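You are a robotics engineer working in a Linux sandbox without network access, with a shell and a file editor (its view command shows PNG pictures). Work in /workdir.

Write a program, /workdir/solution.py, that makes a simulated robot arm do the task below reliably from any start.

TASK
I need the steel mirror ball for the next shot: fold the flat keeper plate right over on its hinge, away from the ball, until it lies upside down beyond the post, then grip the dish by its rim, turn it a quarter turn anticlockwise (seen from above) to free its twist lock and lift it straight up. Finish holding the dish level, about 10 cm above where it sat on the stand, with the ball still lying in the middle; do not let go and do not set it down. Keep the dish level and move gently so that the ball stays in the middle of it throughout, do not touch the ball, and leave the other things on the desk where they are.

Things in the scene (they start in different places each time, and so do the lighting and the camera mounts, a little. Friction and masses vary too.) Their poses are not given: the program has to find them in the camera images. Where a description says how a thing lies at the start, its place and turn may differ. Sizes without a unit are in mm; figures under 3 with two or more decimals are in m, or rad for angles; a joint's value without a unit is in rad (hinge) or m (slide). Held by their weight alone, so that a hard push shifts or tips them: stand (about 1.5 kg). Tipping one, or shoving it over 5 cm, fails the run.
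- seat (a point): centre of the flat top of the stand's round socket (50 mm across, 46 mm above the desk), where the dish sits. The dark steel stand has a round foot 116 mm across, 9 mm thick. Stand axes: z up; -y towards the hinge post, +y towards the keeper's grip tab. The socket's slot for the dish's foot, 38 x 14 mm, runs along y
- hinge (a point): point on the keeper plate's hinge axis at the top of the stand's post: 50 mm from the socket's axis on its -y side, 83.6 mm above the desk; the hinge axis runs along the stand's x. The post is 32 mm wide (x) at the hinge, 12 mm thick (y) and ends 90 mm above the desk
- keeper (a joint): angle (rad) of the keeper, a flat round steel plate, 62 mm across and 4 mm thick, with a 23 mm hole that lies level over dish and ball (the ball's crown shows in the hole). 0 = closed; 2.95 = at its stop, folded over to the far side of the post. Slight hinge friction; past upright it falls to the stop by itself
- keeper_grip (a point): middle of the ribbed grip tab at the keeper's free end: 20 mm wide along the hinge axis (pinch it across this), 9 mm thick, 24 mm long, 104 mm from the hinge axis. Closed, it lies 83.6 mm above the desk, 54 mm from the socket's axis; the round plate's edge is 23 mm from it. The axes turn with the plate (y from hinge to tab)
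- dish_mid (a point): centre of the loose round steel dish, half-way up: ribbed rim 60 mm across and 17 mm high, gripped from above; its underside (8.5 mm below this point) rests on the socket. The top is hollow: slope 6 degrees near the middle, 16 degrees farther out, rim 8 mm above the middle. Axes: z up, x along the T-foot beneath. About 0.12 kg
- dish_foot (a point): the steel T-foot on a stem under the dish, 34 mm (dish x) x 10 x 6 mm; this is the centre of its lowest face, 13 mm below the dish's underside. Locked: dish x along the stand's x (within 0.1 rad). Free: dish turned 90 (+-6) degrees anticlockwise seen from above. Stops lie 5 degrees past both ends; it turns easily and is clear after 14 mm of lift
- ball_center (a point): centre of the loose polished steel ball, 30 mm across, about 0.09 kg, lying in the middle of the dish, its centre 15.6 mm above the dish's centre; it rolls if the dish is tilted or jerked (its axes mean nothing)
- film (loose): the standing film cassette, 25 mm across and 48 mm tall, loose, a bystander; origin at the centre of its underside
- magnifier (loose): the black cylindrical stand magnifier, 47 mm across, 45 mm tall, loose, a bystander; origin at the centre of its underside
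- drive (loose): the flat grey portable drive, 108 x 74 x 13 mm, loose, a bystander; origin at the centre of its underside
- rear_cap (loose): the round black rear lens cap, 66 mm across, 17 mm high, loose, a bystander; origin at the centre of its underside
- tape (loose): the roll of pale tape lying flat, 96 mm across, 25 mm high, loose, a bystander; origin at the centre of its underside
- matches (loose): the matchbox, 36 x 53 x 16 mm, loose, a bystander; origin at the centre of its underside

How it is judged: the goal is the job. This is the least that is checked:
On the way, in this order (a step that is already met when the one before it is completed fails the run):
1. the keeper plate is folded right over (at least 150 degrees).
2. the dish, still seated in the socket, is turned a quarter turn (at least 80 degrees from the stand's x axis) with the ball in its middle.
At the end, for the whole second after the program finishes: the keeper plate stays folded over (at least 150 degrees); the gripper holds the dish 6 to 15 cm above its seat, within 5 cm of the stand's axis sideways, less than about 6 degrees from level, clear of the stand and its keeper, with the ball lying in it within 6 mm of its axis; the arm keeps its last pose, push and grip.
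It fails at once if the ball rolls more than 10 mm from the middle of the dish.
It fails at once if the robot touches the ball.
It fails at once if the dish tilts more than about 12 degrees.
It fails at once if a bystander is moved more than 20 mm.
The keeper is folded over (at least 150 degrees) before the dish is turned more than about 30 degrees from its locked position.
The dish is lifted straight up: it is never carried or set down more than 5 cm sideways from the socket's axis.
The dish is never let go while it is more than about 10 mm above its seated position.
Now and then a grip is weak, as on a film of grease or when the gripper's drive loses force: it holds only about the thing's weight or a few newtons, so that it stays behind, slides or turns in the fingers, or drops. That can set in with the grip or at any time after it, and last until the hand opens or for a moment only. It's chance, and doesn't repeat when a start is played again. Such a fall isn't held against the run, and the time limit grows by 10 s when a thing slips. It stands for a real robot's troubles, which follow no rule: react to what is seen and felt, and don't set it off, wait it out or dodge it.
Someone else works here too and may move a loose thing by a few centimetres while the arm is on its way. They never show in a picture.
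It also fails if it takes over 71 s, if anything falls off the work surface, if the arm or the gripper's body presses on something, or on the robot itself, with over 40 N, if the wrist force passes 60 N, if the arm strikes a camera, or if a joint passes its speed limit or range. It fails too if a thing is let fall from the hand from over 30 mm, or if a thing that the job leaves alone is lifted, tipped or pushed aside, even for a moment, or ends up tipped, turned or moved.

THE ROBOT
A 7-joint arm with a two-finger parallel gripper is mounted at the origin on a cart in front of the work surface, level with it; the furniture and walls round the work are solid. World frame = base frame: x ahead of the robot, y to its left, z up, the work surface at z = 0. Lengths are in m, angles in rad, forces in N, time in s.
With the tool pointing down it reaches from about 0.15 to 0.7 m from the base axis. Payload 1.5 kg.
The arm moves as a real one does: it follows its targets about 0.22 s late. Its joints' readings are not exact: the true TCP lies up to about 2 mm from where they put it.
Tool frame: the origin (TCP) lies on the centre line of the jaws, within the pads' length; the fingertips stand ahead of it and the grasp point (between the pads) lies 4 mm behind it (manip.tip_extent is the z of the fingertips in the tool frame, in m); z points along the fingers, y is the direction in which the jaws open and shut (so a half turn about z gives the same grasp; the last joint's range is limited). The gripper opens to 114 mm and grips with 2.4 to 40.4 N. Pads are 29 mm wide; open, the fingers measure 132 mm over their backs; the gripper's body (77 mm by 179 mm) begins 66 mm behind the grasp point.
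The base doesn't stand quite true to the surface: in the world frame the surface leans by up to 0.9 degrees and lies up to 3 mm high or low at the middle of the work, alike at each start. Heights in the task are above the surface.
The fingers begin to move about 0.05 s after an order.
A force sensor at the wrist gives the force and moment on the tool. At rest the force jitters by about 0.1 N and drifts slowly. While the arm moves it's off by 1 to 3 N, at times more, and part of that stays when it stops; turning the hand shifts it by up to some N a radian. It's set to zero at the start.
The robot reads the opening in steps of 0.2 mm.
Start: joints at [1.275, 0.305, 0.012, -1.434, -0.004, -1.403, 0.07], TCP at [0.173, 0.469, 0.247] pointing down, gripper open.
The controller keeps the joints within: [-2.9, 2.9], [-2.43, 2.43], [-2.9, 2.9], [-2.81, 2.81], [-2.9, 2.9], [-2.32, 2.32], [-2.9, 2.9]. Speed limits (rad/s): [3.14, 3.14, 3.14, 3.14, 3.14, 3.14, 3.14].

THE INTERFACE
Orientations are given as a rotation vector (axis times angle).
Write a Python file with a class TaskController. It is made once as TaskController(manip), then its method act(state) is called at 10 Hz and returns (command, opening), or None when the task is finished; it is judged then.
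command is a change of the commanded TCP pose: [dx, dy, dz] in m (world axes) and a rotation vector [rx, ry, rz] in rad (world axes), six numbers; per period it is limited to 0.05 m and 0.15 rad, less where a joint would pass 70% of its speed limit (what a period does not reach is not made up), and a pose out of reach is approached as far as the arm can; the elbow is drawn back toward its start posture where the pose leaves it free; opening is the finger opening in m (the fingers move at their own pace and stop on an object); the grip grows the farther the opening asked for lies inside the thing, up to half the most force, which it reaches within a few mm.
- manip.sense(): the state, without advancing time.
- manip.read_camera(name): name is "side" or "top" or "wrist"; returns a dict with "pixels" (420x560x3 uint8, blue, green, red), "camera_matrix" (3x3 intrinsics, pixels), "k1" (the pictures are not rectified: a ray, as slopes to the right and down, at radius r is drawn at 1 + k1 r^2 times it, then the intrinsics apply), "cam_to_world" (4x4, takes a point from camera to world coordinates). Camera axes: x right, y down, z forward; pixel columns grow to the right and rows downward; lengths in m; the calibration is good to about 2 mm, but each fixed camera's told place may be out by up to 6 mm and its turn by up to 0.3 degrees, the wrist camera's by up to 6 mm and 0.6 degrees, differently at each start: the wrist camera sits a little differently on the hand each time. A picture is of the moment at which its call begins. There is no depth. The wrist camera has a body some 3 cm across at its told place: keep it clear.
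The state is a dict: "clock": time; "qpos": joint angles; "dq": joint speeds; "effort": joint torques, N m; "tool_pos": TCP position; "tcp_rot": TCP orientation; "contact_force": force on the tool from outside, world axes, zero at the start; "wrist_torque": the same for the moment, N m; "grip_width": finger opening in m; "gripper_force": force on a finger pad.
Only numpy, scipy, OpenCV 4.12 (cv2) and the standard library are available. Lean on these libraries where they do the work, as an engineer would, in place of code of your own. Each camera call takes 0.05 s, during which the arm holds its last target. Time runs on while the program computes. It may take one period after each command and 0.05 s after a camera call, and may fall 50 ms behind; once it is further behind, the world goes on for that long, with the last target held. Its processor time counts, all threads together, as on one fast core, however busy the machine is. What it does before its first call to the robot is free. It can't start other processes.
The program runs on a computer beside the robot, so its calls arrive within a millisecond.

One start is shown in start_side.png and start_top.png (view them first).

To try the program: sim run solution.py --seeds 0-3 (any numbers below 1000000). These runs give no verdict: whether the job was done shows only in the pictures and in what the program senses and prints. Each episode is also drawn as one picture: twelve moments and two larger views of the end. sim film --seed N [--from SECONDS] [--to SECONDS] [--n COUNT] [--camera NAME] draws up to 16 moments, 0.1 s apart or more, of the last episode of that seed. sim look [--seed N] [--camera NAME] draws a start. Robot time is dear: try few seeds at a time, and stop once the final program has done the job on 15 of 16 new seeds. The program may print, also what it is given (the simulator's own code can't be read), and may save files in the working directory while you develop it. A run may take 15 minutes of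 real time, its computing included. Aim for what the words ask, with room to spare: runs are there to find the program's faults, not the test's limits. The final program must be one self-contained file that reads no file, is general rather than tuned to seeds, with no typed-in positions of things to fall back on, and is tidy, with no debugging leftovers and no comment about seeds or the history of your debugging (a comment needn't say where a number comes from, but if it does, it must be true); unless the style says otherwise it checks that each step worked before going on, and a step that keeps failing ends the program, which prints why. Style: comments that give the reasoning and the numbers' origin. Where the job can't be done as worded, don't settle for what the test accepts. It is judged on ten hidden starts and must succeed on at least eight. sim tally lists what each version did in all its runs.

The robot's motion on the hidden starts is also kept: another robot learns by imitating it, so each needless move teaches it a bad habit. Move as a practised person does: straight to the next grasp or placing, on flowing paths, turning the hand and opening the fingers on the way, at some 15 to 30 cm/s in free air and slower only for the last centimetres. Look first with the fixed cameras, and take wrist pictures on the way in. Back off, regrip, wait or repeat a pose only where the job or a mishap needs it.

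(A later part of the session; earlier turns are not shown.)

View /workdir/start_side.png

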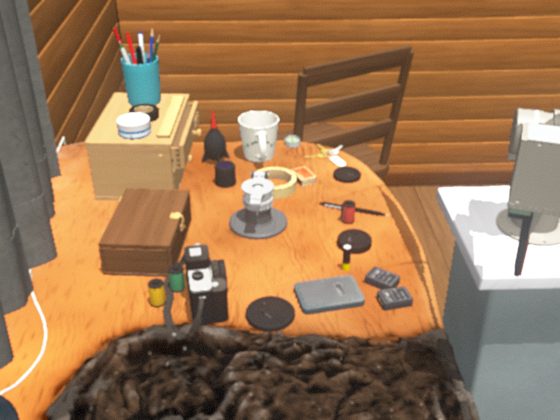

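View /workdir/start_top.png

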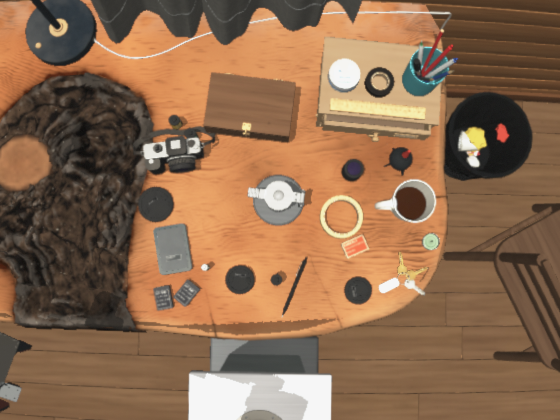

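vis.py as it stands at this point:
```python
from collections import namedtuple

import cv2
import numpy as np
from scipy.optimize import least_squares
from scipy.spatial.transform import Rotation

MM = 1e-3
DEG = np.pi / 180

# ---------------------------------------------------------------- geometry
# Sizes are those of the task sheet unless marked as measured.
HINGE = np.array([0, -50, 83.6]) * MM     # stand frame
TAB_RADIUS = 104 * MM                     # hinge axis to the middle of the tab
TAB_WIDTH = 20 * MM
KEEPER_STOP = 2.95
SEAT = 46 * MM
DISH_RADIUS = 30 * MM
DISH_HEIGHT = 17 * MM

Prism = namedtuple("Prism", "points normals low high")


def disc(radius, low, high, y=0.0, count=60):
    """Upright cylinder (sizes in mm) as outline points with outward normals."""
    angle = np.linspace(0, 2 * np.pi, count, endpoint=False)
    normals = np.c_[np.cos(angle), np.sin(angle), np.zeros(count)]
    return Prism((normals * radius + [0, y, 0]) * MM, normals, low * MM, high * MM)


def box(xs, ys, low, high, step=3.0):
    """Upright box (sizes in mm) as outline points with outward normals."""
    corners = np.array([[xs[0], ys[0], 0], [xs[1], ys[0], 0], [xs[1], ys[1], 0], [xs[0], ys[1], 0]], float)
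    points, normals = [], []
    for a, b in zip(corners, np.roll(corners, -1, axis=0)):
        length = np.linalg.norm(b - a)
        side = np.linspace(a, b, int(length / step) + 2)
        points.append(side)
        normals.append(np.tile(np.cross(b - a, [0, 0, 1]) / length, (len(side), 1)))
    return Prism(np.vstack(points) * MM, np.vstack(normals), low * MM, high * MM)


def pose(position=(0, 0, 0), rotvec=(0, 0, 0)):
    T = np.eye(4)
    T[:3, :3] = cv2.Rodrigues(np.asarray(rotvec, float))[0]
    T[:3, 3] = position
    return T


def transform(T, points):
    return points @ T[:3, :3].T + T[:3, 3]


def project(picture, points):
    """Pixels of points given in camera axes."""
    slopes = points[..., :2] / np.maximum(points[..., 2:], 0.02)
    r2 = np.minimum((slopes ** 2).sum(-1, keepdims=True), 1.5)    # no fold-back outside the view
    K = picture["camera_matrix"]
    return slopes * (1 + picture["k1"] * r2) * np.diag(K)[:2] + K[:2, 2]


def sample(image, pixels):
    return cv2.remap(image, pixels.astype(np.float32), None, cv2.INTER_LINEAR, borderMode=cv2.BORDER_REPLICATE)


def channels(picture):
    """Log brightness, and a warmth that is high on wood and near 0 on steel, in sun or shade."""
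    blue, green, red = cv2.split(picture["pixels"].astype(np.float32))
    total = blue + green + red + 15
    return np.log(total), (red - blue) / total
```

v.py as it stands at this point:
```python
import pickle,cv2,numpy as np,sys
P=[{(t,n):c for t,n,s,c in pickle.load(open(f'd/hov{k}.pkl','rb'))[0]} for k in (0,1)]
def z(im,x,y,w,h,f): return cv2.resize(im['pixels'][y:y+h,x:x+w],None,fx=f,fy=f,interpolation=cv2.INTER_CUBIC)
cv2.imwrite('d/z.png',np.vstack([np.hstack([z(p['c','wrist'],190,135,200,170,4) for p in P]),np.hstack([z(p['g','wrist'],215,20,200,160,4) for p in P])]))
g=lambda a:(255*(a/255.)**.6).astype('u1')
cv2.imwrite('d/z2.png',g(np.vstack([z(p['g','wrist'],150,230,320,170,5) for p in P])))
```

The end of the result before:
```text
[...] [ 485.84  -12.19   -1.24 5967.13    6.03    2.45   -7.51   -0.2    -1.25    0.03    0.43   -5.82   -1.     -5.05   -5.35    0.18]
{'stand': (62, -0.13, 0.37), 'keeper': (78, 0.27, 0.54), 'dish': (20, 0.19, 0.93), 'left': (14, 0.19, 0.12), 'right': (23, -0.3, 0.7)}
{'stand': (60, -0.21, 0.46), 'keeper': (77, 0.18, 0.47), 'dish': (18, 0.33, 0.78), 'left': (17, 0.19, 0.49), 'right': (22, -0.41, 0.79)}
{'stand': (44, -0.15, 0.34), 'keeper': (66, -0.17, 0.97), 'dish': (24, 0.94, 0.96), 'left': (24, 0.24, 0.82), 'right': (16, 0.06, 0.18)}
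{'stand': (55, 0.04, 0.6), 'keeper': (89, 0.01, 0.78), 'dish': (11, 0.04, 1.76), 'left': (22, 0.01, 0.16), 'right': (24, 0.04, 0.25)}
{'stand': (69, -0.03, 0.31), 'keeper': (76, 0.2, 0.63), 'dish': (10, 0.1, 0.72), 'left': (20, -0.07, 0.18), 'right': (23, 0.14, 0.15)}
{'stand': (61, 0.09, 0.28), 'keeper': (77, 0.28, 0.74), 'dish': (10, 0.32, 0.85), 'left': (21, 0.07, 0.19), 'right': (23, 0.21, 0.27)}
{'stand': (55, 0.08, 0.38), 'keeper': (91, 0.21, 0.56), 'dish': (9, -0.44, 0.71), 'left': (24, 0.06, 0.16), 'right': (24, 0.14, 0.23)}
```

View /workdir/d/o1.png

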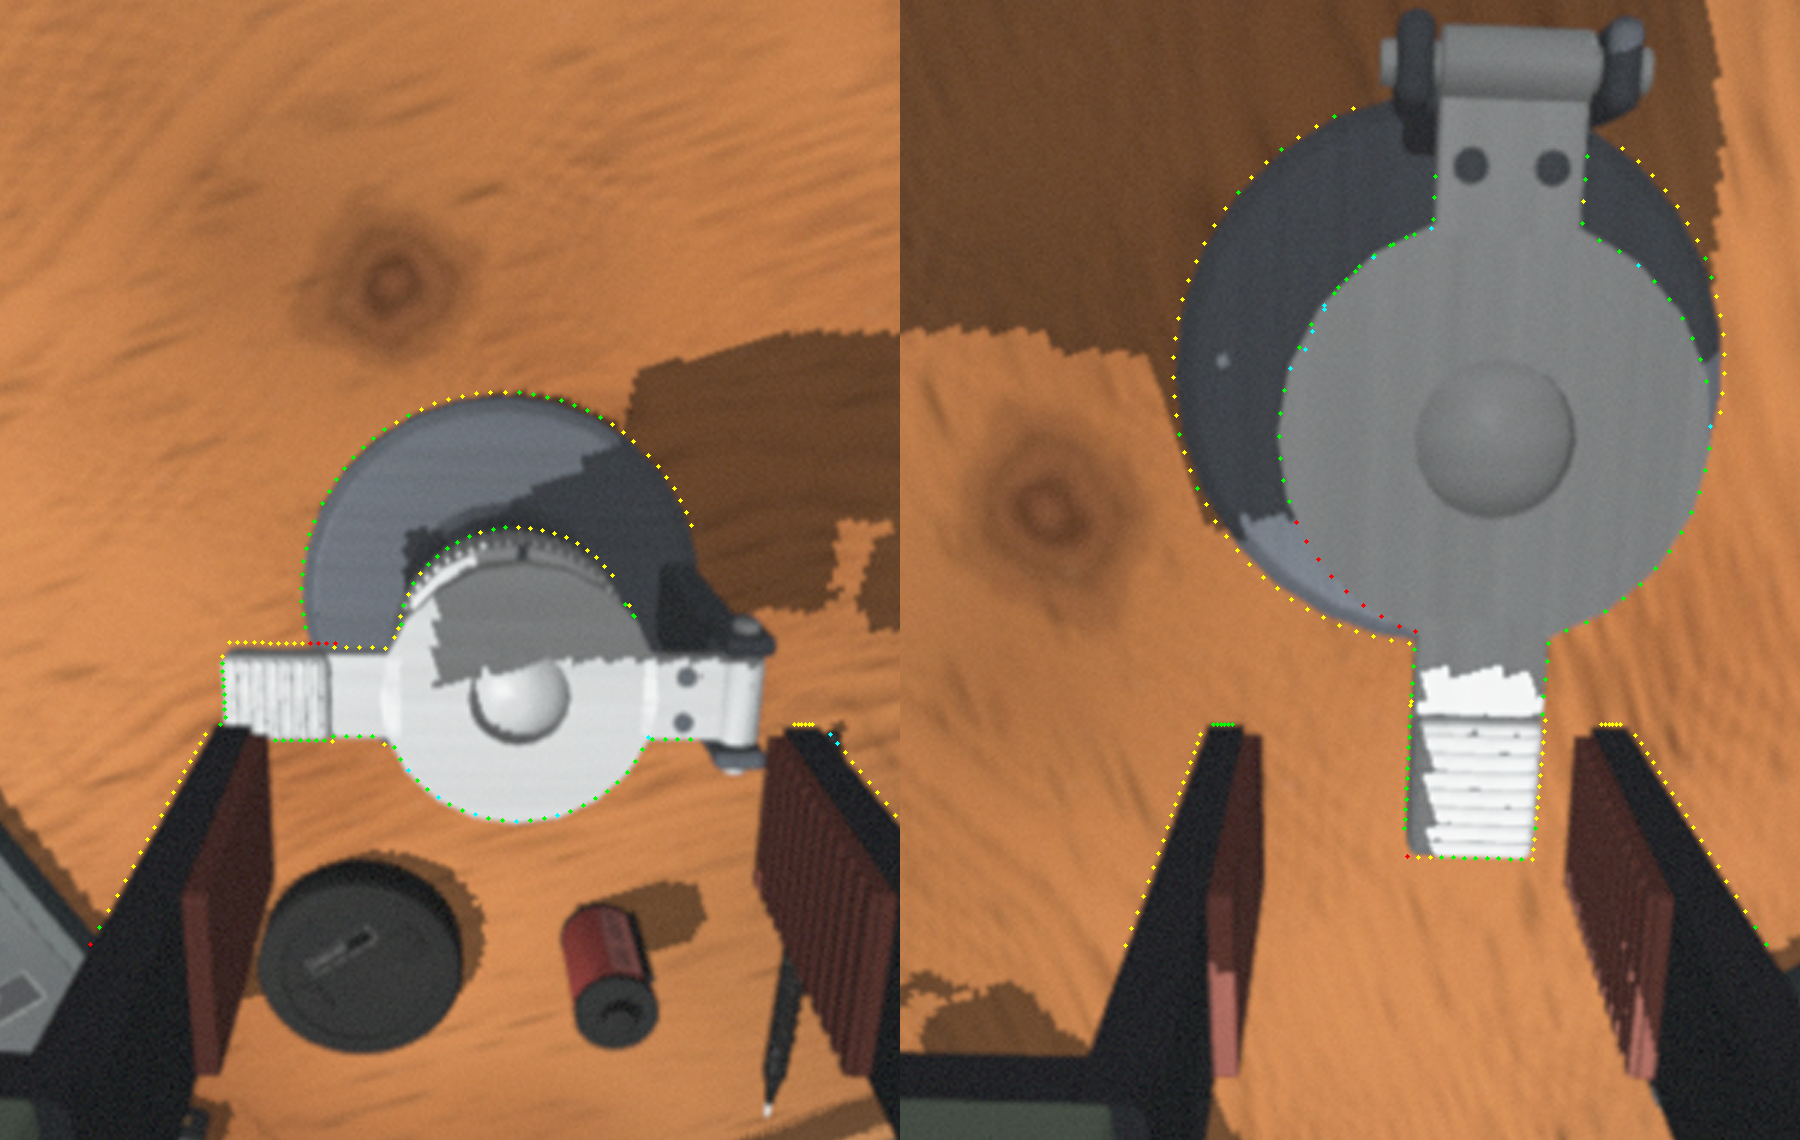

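```bash
cd /workdir; cat > solution.py <<'E'
"""Fold the keeper over, twist the dish free and lift it with the ball in it.

Seeing: the top camera finds the stand.  On the way in, the known outlines of
stand, keeper, dish and fingers are fitted to the edges in wrist pictures; the
fingers in the same pictures take out the error of the wrist camera's mount.

Moving: the hand points down throughout, so a hand pose is (x, y, z, yaw).  The
tab is pinched lightly along the hinge axis and pivots between the pads while
the hand carries it round the hinge.
"""
from collections import namedtuple

import cv2
import numpy as np
from scipy.optimize import approx_fprime
from scipy.spatial.transform import Rotation

cv2.setNumThreads(1)

MM = 1e-3
DEG = np.pi / 180
PERIOD = 0.1
LAG = 0.22                                # the arm follows its targets this late
UP = np.array([0, 0, 1.0, 0])             # as a change of hand pose

# Sizes are those of the task sheet unless marked as measured.
HINGE = np.array([0, -50, 83.6]) * MM     # stand frame
TAB_RADIUS = 104 * MM                     # hinge axis to the middle of the tab
TAB_WIDTH = 20 * MM
KEEPER_STOP = 2.95
SEAT = 46 * MM
DISH_WIDTH = 60 * MM
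DISH_HEIGHT = 17 * MM
LIFT = 100 * MM


class Failure(Exception):
    """The job cannot go on; the message says why."""


# ------------------------------------------------------------------ geometry

def wrap(angle):
    return (angle + np.pi) % (2 * np.pi) - np.pi


def pose(position=(0, 0, 0), rotvec=(0, 0, 0)):
    T = np.eye(4)
    T[:3, :3] = cv2.Rodrigues(np.asarray(rotvec, float))[0]
    T[:3, 3] = position
    return T


def transform(T, points):
    return points @ T[:3, :3].T + T[:3, 3]


Prism = namedtuple("Prism", "points normals low high")


def disc(radius, low, high, y=0.0, count=60):
    """Upright cylinder (sizes in mm) as outline points with outward normals."""
    angle = np.linspace(0, 2 * np.pi, count, endpoint=False)
    normals = np.c_[np.cos(angle), np.sin(angle), np.zeros(count)]
    return Prism((normals * radius + [0, y, 0]) * MM, normals, low * MM, high * MM)


def box(xs, ys, low, high, step=3.0):
    """Upright box (sizes in mm) as outline points with outward normals."""
    corners = np.array([[xs[0], ys[0], 0], [xs[1], ys[0], 0], [xs[1], ys[1], 0], [xs[0], ys[1], 0]], float)
    points, normals = [], []
    for a, b in zip(corners, np.roll(corners, -1, axis=0)):
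        length = np.linalg.norm(b - a)
        side = np.linspace(a, b, int(length / step) + 2)
        points.append(side)
        normals.append(np.tile(np.cross(b - a, [0, 0, 1]) / length, (len(side), 1)))
    return Prism(np.vstack(points) * MM, np.vstack(normals), low * MM, high * MM)


# Rigid bodies, and what a pixel can show.
STAND, KEEPER, DISH, LEFT, RIGHT, TOOL = range(6)
DESK, DARK, BRIGHT, OTHER = range(4)

# (body, shape, look, outline is fitted), in the order in which they cover each other from
# above.  The foot's and the tab's edges are bevelled: their outlines were measured in pictures.
PARTS = [
    (STAND, disc(57.4, 0, 8, count=90), DARK, True),
    (STAND, disc(25, 9, 46), DARK, False),
    (STAND, box((-18, 18), (-56, -44), 9, 90), OTHER, False),
    (DISH, disc(30, 1, 16), BRIGHT, True),
    (DISH, disc(15, 15, 36), BRIGHT, False),
    (KEEPER, box((-10, 10), (-5, 10), -5, 5), BRIGHT, False),
    (KEEPER, box((-10, 10), (8, 92), -2, 2), BRIGHT, True),
    (KEEPER, disc(31, -2, 2, y=50), BRIGHT, True),
    (KEEPER, box((-9.8, 9.8), (92, 116), -3, 3, step=2), BRIGHT, True),
    (LEFT, box((-15.5, 15.5), (0, 10), -70, 8), OTHER, False),
    (RIGHT, box((-15.5, 15.5), (-10, 0), -70, 8), OTHER, False),
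    (TOOL, box((-38.5, 26), (-90, 90), -80, -70, step=10), OTHER, False),
]

# Ends of the back edge of the left finger on the camera's side, from its pad's face in the
# tool frame; measured by fitting wrist pictures taken at several hand turns and openings.
FINGER_TIP = np.array([14.6, 8.45, 8]) * MM
FINGER_ROOT = np.array([15.0, 10.4, -70]) * MM


def finger_outlines():
    """(body, points, outward, along) for the back edge and the tip of each finger."""
    for body, side in ((LEFT, 1), (RIGHT, -1)):
        tip, root = FINGER_TIP * [1, side, 1], FINGER_ROOT * [1, side, 1]
        across = np.array([0.0, side, 0])
        back = tip + np.linspace(0.05, 0.85, 20)[:, None] * (root - tip)
        end = tip - np.linspace(1.2, 4.2, 8)[:, None] * MM * across
        yield body, back, across, (root - tip) / np.linalg.norm(root - tip)
        yield body, end, np.array([0, 0, 1.0]), across


# The scene vector: the stand's place, yaw and lean, the keeper's angle, the dish's offset from
# its seat (stand axes), and the errors in the wrist camera's place and aim (camera axes).
PLACE, YAW, LEAN, FOLD, OFFSET, MOUNT, AIM = (
    slice(0, 3), 3, slice(4, 6), 6, slice(7, 10), slice(10, 13), slice(13, 16))
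SCENE_SIZE = 16


def stand_frame(scene):
    return pose(scene[PLACE], (*scene[LEAN], 0)) @ pose(rotvec=(0, 0, scene[YAW]))


def spread(place=0.0, yaw=0.0, lean=0.0, fold=0.0, offset=0.0, mount=0.0, aim=0.0):
    """Covariance of the scene vector from standard deviations."""
    sigma = np.zeros(SCENE_SIZE)
    for index, value in zip((PLACE, YAW, LEAN, FOLD, OFFSET, MOUNT, AIM),
                            (place, yaw, lean, fold, offset, mount, aim)):
        sigma[index] = value
    return np.diag(sigma ** 2)


# -------------------------------------------------------------------- vision

def sample(image, pixels, interpolation=cv2.INTER_LINEAR):
    return cv2.remap(image, pixels.astype(np.float32), None, interpolation, borderMode=cv2.BORDER_REPLICATE)


Edges = namedtuple("Edges", "body points pixels normals on_desk")


class View:
    """One picture, with the pose of the hand at that moment."""

    def __init__(self, picture, state, on_hand):
        self.picture, self.on_hand = picture, on_hand
        self.tool = pose(state["tool_pos"], state["tcp_rot"])
        self.opening = state["grip_width"]
        # Warmth is high on wood and near zero on steel and fingers, in light and shadow alike.
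        blue, green, red = cv2.split(picture["pixels"].astype(np.float32))
        total = blue + green + red + 15
        self.light, self.warmth = np.log(total), (red - blue) / total

    def project(self, points):
        """Pixels of points given in camera axes."""
        slopes = points[..., :2] / np.maximum(points[..., 2:], 0.02)
        r2 = np.minimum((slopes ** 2).sum(-1, keepdims=True), 1.5)    # no folding back into view
        K = self.picture["camera_matrix"]
        return slopes * (1 + self.picture["k1"] * r2) * np.diag(K)[:2] + K[:2, 2]

    def frames(self, scene):
        """Transform from each body's frame to the camera's."""
        camera = self.picture["cam_to_world"]
        if self.on_hand:
            camera = camera @ pose(scene[MOUNT], scene[AIM])
        stand = stand_frame(scene)
        return np.linalg.inv(camera) @ np.array([
            stand,
            stand @ pose(HINGE, (scene[FOLD], 0, 0)),
            stand @ pose(scene[OFFSET] + [0, 0, SEAT]),
            self.tool @ pose((0, self.opening / 2, 0)),
            self.tool @ pose((0, -self.opening / 2, 0)),
            self.tool])

    def pixels(self, scene, body, points):
        T = self.frames(scene)[body]
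        return self.project((T[..., :3, :3] @ points[..., None])[..., 0] + T[..., :3, 3])

    def labels(self, frames):
        """The picture as the model predicts it, each pixel labelled with what it shows."""
        labels = np.full(self.light.shape, DESK, np.uint8)
        for body, shape, look, _ in PARTS:
            corners = np.vstack([shape.points + [0, 0, z] for z in (shape.low, shape.high)])
            pixels = np.rint(self.project(transform(frames[body], corners))).astype(np.int32)
            cv2.fillConvexPoly(labels, cv2.convexHull(pixels), look)
        labels[[0, -1]] = labels[:, [0, -1]] = OTHER
        return labels

    def edges(self, scene):
        """The outline points that ought to show as edges, against the desk or the dark foot."""
        frames = self.frames(scene)
        labels = self.labels(frames)
        outlines = [(OTHER, *outline) for outline in finger_outlines()] if self.on_hand else []
        for body, shape, look, fitted in PARTS:
            if fitted:
                # Where a side wall faces the camera, its far end is the outline.
                eye = np.linalg.inv(frames[body])[:3, 3]
                wall_shows = ((eye - shape.points) * shape.normals).sum(1) > 0
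                z = np.where(wall_shows == (eye[2] > shape.high), shape.low, shape.high)
                outlines.append((look, body, shape.points + z[:, None] * [0, 0, 1],
                                 shape.normals, np.cross([0, 0, 1], shape.normals)))
        found = []
        for look, body, points, outward, along in outlines:
            pixels, beside, ahead = (self.project(transform(frames[body], points + MM * step))
                                     for step in (0, outward, along))
            normals = (ahead - pixels)[:, ::-1] * [1, -1]
            normals /= np.linalg.norm(normals, axis=1, keepdims=True) + 1e-9
            normals *= np.sign(((beside - pixels) * normals).sum(1, keepdims=True))
            inside, near, far = sample(labels, pixels + np.array([-2, 3, 6])[:, None, None] * normals,
                                       cv2.INTER_NEAREST)
            shows = far == DESK if look == OTHER else (inside == look) & (near < look) & (near == far)
            found.append([column[shows] for column in
                          (np.full(len(points), body), points, pixels, normals, far == DESK)])
        return Edges(*map(np.concatenate, zip(*found)))

    def contrast(self, edges, pixels, gap):
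        """Edge strength at pixels[edge, trial]; 1 is well above the noise and the wood's grain."""
        step = gap * edges.normals[:, None]
        warmer, lighter = (sample(image, pixels + step) - sample(image, pixels - step)
                           for image in (self.warmth, self.light))
        return np.where(edges.on_desk[:, None], warmer / 0.08, -lighter / 0.15)

    def match(self, edges, reach):
        """Pixel of the edge found within `reach` pixels of each point, and whether there is one."""
        def along_normals(offsets):
            return edges.pixels[:, None] + offsets[..., None] * edges.normals[:, None]

        offsets = np.arange(-reach, reach + 0.1, 0.5)
        strength = cv2.GaussianBlur(self.contrast(edges, along_normals(offsets), 1), (5, 1), 1)
        middle = strength[:, 1:-1]
        peak = (middle >= strength[:, :-2]) & (middle > strength[:, 2:]) & (middle > 1)
        merit = peak * np.minimum(middle, 2) * np.exp(-(offsets[1:-1] / reach) ** 2)
        # The ratios above pull an edge to its dark side, so place it by the blend of raw colours.
        window = offsets[merit.argmax(1) + 1, None] + np.linspace(-2.25, 2.25, 10)
        colour = sample(self.picture["pixels"], along_normals(window)).astype(float)
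        colour -= colour[:, :1]
        blend = (colour * colour[:, -1:]).sum(2) / ((colour[:, -1:] ** 2).sum(2) + 1)
        shift = window[:, -1] - 0.5 * (np.clip(blend, 0, 1).sum(1) - 0.5)
        return edges.pixels + shift[:, None] * edges.normals, peak.any(1)


def find_stand(view):
    """Rough (x, y, yaw) of the stand: its outline from above, matched over the arm's reach."""
    cell = 3 * MM
    xs, ys = np.arange(0.15, 0.80, cell), np.arange(-0.45, 0.45, cell)
    X, Y = np.meshgrid(xs, ys)
    plane = np.dstack([X, Y, np.full_like(X, HINGE[2])])
    pixels = view.project(transform(np.linalg.inv(view.picture["cam_to_world"]), plane))
    white = sample(view.picture["pixels"].min(2), pixels).astype(np.float32)
    steel = -sample(view.warmth, pixels)
    half = 25
    gx, gy = np.meshgrid(*[np.arange(-half, half + 1) * cell / MM] * 2)

    def score(image, template):
        return cv2.matchTemplate(image, template.astype(np.float32), cv2.TM_CCOEFF_NORMED)

    radius = np.hypot(gx, gy)
    # A round grey foot with a bright middle; seen from above, the foot is 55 mm in this plane.
    where = score(steel, radius < 55) + score(white, radius < 31)
    _, best, _, (col, row) = cv2.minMaxLoc(where)
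    if best < 1.0:
        raise Failure("the stand is not to be seen in the top picture")
    row0, col0 = max(row - 3, 0), max(col - 3, 0)
    patch = white[row0:row + 2 * half + 4, col0:col + 2 * half + 4]
    trials = []
    for yaw in np.arange(-180, 180, 4) * DEG:
        x, y = gx * np.cos(yaw) + gy * np.sin(yaw), gy * np.cos(yaw) - gx * np.sin(yaw)
        keeper = (radius < 31) | ((abs(x) < 10) & (y > -55) & (y < 66))
        _, value, _, (c, r) = cv2.minMaxLoc(score(patch, keeper))
        trials.append((value, xs[col0 + c + half], ys[row0 + r + half], yaw))
    return max(trials)[1:]


class Tracker:
    """Kalman filter on the scene vector, measured by the outlines' fit to each picture."""

    EDGE_NOISE = 1.5      # pixels; single edges scatter by 0.5, but neighbours err together

    def __init__(self, top_view):
        self.scene = np.zeros(SCENE_SIZE)
        self.scene[[0, 1, YAW]] = find_stand(top_view)
        # The task sheet's bounds: fixed camera 6 mm and 0.3 degrees at 1.3 m, wrist camera 6 mm
        # and 0.6 degrees, surface 3 mm and 0.9 degrees.  The dish has a little play.
        self.cov = spread(place=(10 * MM, 10 * MM, 2 * MM), yaw=3 * DEG, lean=0.5 * DEG, fold=0.3 * DEG,
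                          offset=(0.7 * MM, 0.7 * MM, 0.1 * MM), mount=3.5 * MM, aim=0.35 * DEG)

    def fit(self, view, scene, cov, reaches):
        """Refine `scene` on ever shorter searches for the edges.

        Returns the scene, its covariance and, for each body with enough outline in view, the
        share of that outline that lies on an edge.
        """
        prior, prior_info = scene, np.linalg.inv(cov)
        for reach in reaches:
            edges = view.edges(scene)
            if len(edges.body) < 20:
                return prior, cov, {}
            targets, found = view.match(edges, reach)

            def misfit(trial):
                return ((view.pixels(trial, edges.body, edges.points) - targets) * edges.normals).sum(1)

            error, J = misfit(scene), approx_fprime(scene, misfit, 1e-6)
            step = np.zeros(SCENE_SIZE)
            for scale in np.geomspace(reach, max(reach / 5, 0.7), 5):     # Cauchy weights, tightening
                weight = found / (1 + ((error + J @ step) / scale) ** 2) / self.EDGE_NOISE ** 2
                info = prior_info + (J.T * weight) @ J
                step = np.linalg.solve(info, prior_info @ (prior - scene) - (J.T * weight) @ error)
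            scene = scene + step
        on_edge = found & (abs(error + J @ step) < 1.5)
        shares = {body: on_edge[edges.body == body].mean() for body in (STAND, KEEPER, DISH)
                  if (edges.body == body).sum() >= 20}
        return scene, np.linalg.inv(info), shares

    def best_shift(self, view, scene):
        """The scene with the stand moved, by up to 6 cm, to where its outline meets most edges."""
        edges = view.edges(scene)
        edges = Edges(*(column[edges.body <= DISH] for column in edges))
        if len(edges.body) < 20:
            return scene
        moves = np.eye(SCENE_SIZE)[:2]
        slopes = np.stack([view.pixels(scene + MM * move, edges.body, edges.points) - edges.pixels
                           for move in moves], axis=1)
        shifts = np.mgrid[-60:61:3, -60:61:3].reshape(2, -1).T
        strength = view.contrast(edges, edges.pixels[:, None] + shifts @ slopes, 3)
        return scene + MM * shifts[np.clip(strength, 0, 2).sum(0).argmax()] @ moves

    def update(self, view, wanted):
        """Take in a picture if the `wanted` bodies fit it.  Returns the bodies that did."""
        # The joint readings' error changes as the arm moves, and the stand may creep.
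        cov = self.cov + spread(place=0.3 * MM, yaw=0.15 * DEG, offset=(0.1 * MM, 0.1 * MM, 0))
        lost = spread(place=(20 * MM, 20 * MM, 0), yaw=5 * DEG)
        for search in (False, True):
            if search:
                scene, new_cov, shares = self.fit(view, self.best_shift(view, self.scene), cov + lost, (14, 8, 4, 3))
            else:
                scene, new_cov, shares = self.fit(view, self.scene, cov, (10, 5, 3))
            self.shares = shares
            seen = {body for body, share in shares.items() if share > 0.6}
            if seen >= set(shares) & {STAND, *wanted} and seen & set(wanted):
                self.scene, self.cov = scene, new_cov
                return seen
        return set()


# -------------------------------------------------------------------- motion

def bezier(points, u):
    while len(points) > 1:
        points = [a + u * (b - a) for a, b in zip(points, points[1:])]
    return points[0]


def ease(u):
    u = np.clip(u, 0, 1)
    return u * u * (3 - 2 * u)


def schedule(path, speed, speed_up, slow_down):
    """Times at which to pass equally spaced values of the path's parameter, from rest to rest.

    A radian of turn counts as 0.25 m, which keeps it within the 0.15 rad allowed per period.
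    """
    u = np.linspace(0, 1, 61)
    steps = np.linalg.norm(np.diff([path(v) for v in u], axis=0) * [1, 1, 1, 0.25], axis=1) + 1e-9
    done = np.r_[0, np.cumsum(steps)]
    v = np.minimum(speed, np.sqrt(2 * np.minimum(speed_up * done, slow_down * (done[-1] - done))))
    return np.r_[0, np.cumsum(2 * steps / (v[1:] + v[:-1]))], u


class TaskController:
    """Runs the job as a generator that yields one command per period."""

    def __init__(self, manip):
        self.manip = manip
        self.job = self.run()

    def act(self, state):
        self.state = state
        try:
            return next(self.job, None)
        except Failure as failure:
            print("stopped:", failure)
            return None

    # ---- the arm

    def hand(self):
        """Measured hand pose, its yaw continuous with the target's."""
        x_axis = Rotation.from_rotvec(self.state["tcp_rot"]).apply([1, 0, 0])
        yaw = np.arctan2(x_axis[1], x_axis[0])
        return np.r_[self.state["tool_pos"], self.target[3] + wrap(yaw - self.target[3])]

    def go(self, target):
        """One period towards `target`.

        Joint friction leaves the hand a millimetre or two off, so the difference between where
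        it is and where it was sent LAG ago is added up, the more the slower it moves.
        """
        now = self.state["clock"]
        times, sent = np.array([t for t, _ in self.history]), np.array([p for _, p in self.history])
        due = np.array([np.interp(now - LAG, times, column) for column in sent.T])
        limit = np.array([2 * MM, 2 * MM, 2 * MM, 1 * DEG])
        gain = 0.25 / (1 + (np.linalg.norm((target - due) * [1, 1, 1, 0.1]) / 0.03) ** 2)
        self.trim = np.clip(self.trim + gain * np.clip(due - self.hand(), -limit, limit), -4 * limit, 4 * limit)
        self.history = self.history[-10:] + [(now, self.target), (now + 0.99 * PERIOD, target)]
        self.target = target
        step = target + self.trim - self.commanded
        step /= max(1, np.linalg.norm(step[:3]) / 0.049, abs(step[3]) / 0.149)
        self.commanded = self.commanded + step
        yield np.r_[step[:3], 0, 0, step[3]], self.opening

    def follow(self, path, speed, watch=None, speed_up=0.6, slow_down=0.3):
        """Move along path(0..1).  Returns False as soon as watch(u) does, else True at the end."""
        times, us = schedule(path, speed, speed_up, slow_down)
        start, u = self.state["clock"], 0.0
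        while u < 1:
            if watch and not watch(u):
                return False
            self.state = self.manip.sense()
            u = np.interp(self.state["clock"] + PERIOD - start, times, us)
            yield from self.go(path(u))
        return True

    def hold(self, seconds, until=lambda: False):
        end = self.state["clock"] + seconds - 0.01
        while self.state["clock"] < end and not until():
            yield from self.go(self.target)

    def look(self, camera="wrist"):
        state = self.manip.sense()
        return View(self.manip.read_camera(camera), state, camera == "wrist")

    # ---- poses

    def tab_pose(self, angle):
        """Hand pose with the grasp point, 4 mm above the TCP, on the middle of the tab."""
        scene = self.tracker.scene
        tab = HINGE + TAB_RADIUS * np.array([0, np.cos(angle), np.sin(angle)])
        return np.r_[transform(stand_frame(scene), tab), scene[YAW] + self.square] - 4 * MM * UP

    def dish_pose(self, turn):
        scene = self.tracker.scene
        underside = transform(stand_frame(scene), scene[OFFSET] + [0, 0, SEAT])
        return np.r_[underside, scene[YAW] + self.square + turn]

    # ---- the job

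    def reach(self, goal, rise, drop, wanted, speed):
        """Swing over to goal() and come down on it, correcting from wrist pictures."""
        start, aim = self.target, goal()
        self.seen, self.last_look = set(), -1.0

        def path(u):
            point = bezier([start, start + rise * UP, aim + drop * UP, aim + 0.6 * drop * UP, aim], u)
            point[3] = start[3] + (aim[3] - start[3]) * ease(u / 0.8)
            return point

        def watch(u):
            nonlocal aim
            if np.linalg.norm((self.hand() - aim)[:3]) < 0.2 and self.state["clock"] > self.last_look + 0.2:
                self.last_look = self.state["clock"]
                self.seen |= self.tracker.update(self.look(), wanted)
            aim = aim + np.clip(goal() - aim, -1, 1)
            return True

        yield from self.follow(path, speed, watch, slow_down=0.2)
        yield from self.hold(0.2)
        watch(1)
        for _ in range(6):
            yield from self.go(aim)
            if np.linalg.norm((self.hand() - aim)[:3]) < 1 * MM:
                break

    def run(self):
        self.target = np.zeros(4)
        self.target = self.commanded = self.hand()
        self.trim, self.history = np.zeros(4), [(self.state["clock"] - 1, self.target)]
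        self.tracker = Tracker(self.look("top"))
        self.state = self.manip.sense()
        scene = self.tracker.scene
        bearing = np.arctan2(scene[1], scene[0])
        self.square = np.pi / 2 if bearing - scene[YAW] > -0.2 else -np.pi / 2
        self.opening = 50 * MM
        yield from self.reach(lambda: self.tab_pose(0), 0, 0.14, (KEEPER,), 0.28)
        self.opening = TAB_WIDTH - 1.5 * MM
        yield from self.hold(0.7)
        yield from self.follow(lambda u: self.tab_pose(u * KEEPER_STOP), 0.17, lambda u: self.look() or True, speed_up=0.4)
        yield from self.hold(0.4)
        self.look()
        self.opening = 74 * MM
        yield from self.hold(0.3)
        self.tracker.scene[FOLD] = KEEPER_STOP
        self.tracker.cov += spread(place=(2 * MM, 2 * MM, 0), yaw=1 * DEG, fold=1 * DEG)
        yield from self.reach(lambda: self.dish_pose(-42 * DEG), 0.07, 0.14, (KEEPER, DISH), 0.22)
        self.opening = DISH_WIDTH - 8 * MM
        yield from self.hold(0.7)
        start = self.target
        yield from self.follow(lambda u: start + [0, 0, 0, u * 90 * DEG], 0.2, lambda u: self.look() or True)
        yield from self.hold(0.5)
        start = self.target
        yield from self.follow(lambda u: start + u * LIFT * UP, 0.1, lambda u: self.look() or True, speed_up=0.1)
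        yield from self.hold(0.5)
        self.look()
E
cat > mk.py <<'E'
import sys
s=open('solution.py').read()
s+='''
import pickle,os,time
FAULT=%r
_TC=TaskController
class TaskController(_TC):
    def __init__(s,m):
        s.log=[];s.pics=[];s.ups=[];super().__init__(m)
    def look(s,camera="wrist"):
        st=s.manip.sense(); v=super().look(camera)
        tr=getattr(s,'tracker',None)
        s.pics.append((st,v.picture,camera,None if tr is None else tr.scene.copy(),None if tr is None else tr.cov.copy(),getattr(tr,'shares',None))); return v
    def act(s,st):
        t=time.process_time(); r=super().act(st); t=time.process_time()-t
        if FAULT and r is not None: r=fault(s,st,r)
        s.log.append((st,s.target.copy(),s.trim.copy(),getattr(s,'opening',0),t))
        if r is None:
            tr=getattr(s,'tracker',None)
            name='d/r_%%d.pkl'%%(s.pics[0][1]['cam_to_world'][0,3]*1e6%%10000)
            pickle.dump((s.pics,s.log),open(name,'wb'))
            F=np.array([l[0]['contact_force'] for l in s.log])
            print(name,'yaw %%.0f sq %%.0f'%%(tr.scene[3]/DEG,s.square/DEG),tr.scene[:3].round(4),'cpu %%.3f'%%max(l[4] for l in s.log[1:]),'q7 %%.2f'%%max(abs(l[0]['qpos'][6]) for l in s.log))
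        return r
'''%(sys.argv[1] if len(sys.argv)>1 else '')
import os
if os.path.exists('fault.py'): s+=open('fault.py').read()
open('dev.py','w').write(s)
E
python3 - <<'E'
import pickle,time
from solution import *
np.set_printoptions(precision=2,suppress=True,linewidth=200)
for k in range(6):
    d=pickle.load(open(f'd/start{k}.pkl','rb'));t=time.time();print(np.array(find_stand(View(d['top'],d['st'],False)))*1e3,time.time()-t)
for k in (0,1):
    pics,_=pickle.load(open(f'd/hov{k}.pkl','rb'))
  
    for sel in (slice(0,2),slice(4,7)):
        tr=Tracker(View(pics[0][3],pics[0][2],False))
        for t,n,s,c in [p for p in pics[3:] if p[1]=='wrist'][sel]:
            t0=time.time();r=tr.update(View(c,s,True),(KEEPER,));print(t,r,tr.scene*1e3,{k:round(float(v),2) for k,v in tr.shares.items()},round(time.time()-t0,3))
E
```

```text
[528.   -78.    69.81] 0.12786126136779785
[510.   -39.   349.07] 0.10390520095825195
[ 492.    -12.   -349.07] 0.11128091812133789
[558.    78.   349.07] 0.10937047004699707
[ 561.    -24.   -139.63] 0.12166309356689453
[552.   -87.   349.07] 0.11966514587402344
a {0, 1} [527.19 -70.86  -0.83  76.48   6.34   4.92   0.09   0.07  -0.24   0.    -0.04  -1.51   2.77  -1.72   2.55   3.67] {0: 1.0, 1: 0.95} 0.049
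b {0, 1} [527.01 -70.63  -1.1   77.43   7.95   6.29   0.16   0.03  -0.4    0.     0.03  -1.44   2.81  -1.26   2.19   3.78] {0: 1.0, 1: 0.96} 0.052
e {0, 1} [528.42 -71.95  -0.71  80.3    1.69   1.15   0.77   0.55   0.01   0.     0.06  -0.63   2.39   3.16   1.25   2.  ] {0: 1.0, 1: 0.98} 0.069
f {0, 1} [527.89 -71.62  -1.1   79.74   2.67   2.76   2.21   0.76   0.29   0.    -0.12  -0.88   2.68   1.76   2.71   2.96] {0: 1.0, 1: 0.98} 0.071
g {0, 1} [527.64 -71.51  -1.32  80.03   3.24   3.67   3.51   0.91   0.49   0.    -0.26  -0.95   2.88   1.3    3.62   2.77] {0: 1.0, 1: 1.0} 0.062
a {0, 1, 2} [ 484.82  -13.24   -0.24 -315.04    8.34   -1.15   -0.43    0.15   -0.78    0.     -1.91   -3.02   -1.56   -2.04   -0.86    0.87] {0: 0.98, 1: 0.99, 2: 0.9} 0.058
b {0, 1, 2} [ 484.59  -12.8    -3.96 -317.83   10.98   -0.35   -1.38    0.23   -1.07    0.     -1.34   -4.12    2.3    -1.16   -2.81    2.69] {0: 1.0, 1: 1.0, 2: 0.9} 0.045
e {0, 1} [ 485.74  -13.33   -0.7  -313.68   -1.05    4.92    0.36    0.36   -0.39   -0.      0.06   -4.77   -1.56    1.25   -3.73   -1.28] {0: 1.0, 1: 0.72} 0.069
f {0, 1} [ 485.83  -13.15   -0.74 -311.32   -1.17    5.46    1.3     0.7    -0.3     0.     -0.02   -4.94   -1.65    0.17   -3.7    -2.69] {0: 1.0, 1: 0.76} 0.066
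g {0, 1} [ 485.89  -13.18   -0.79 -312.43   -0.31    4.97    3.28    0.84   -0.29    0.     -0.01   -4.95   -1.71    0.08   -3.94   -3.27] {0: 1.0, 1: 0.89} 0.063
```

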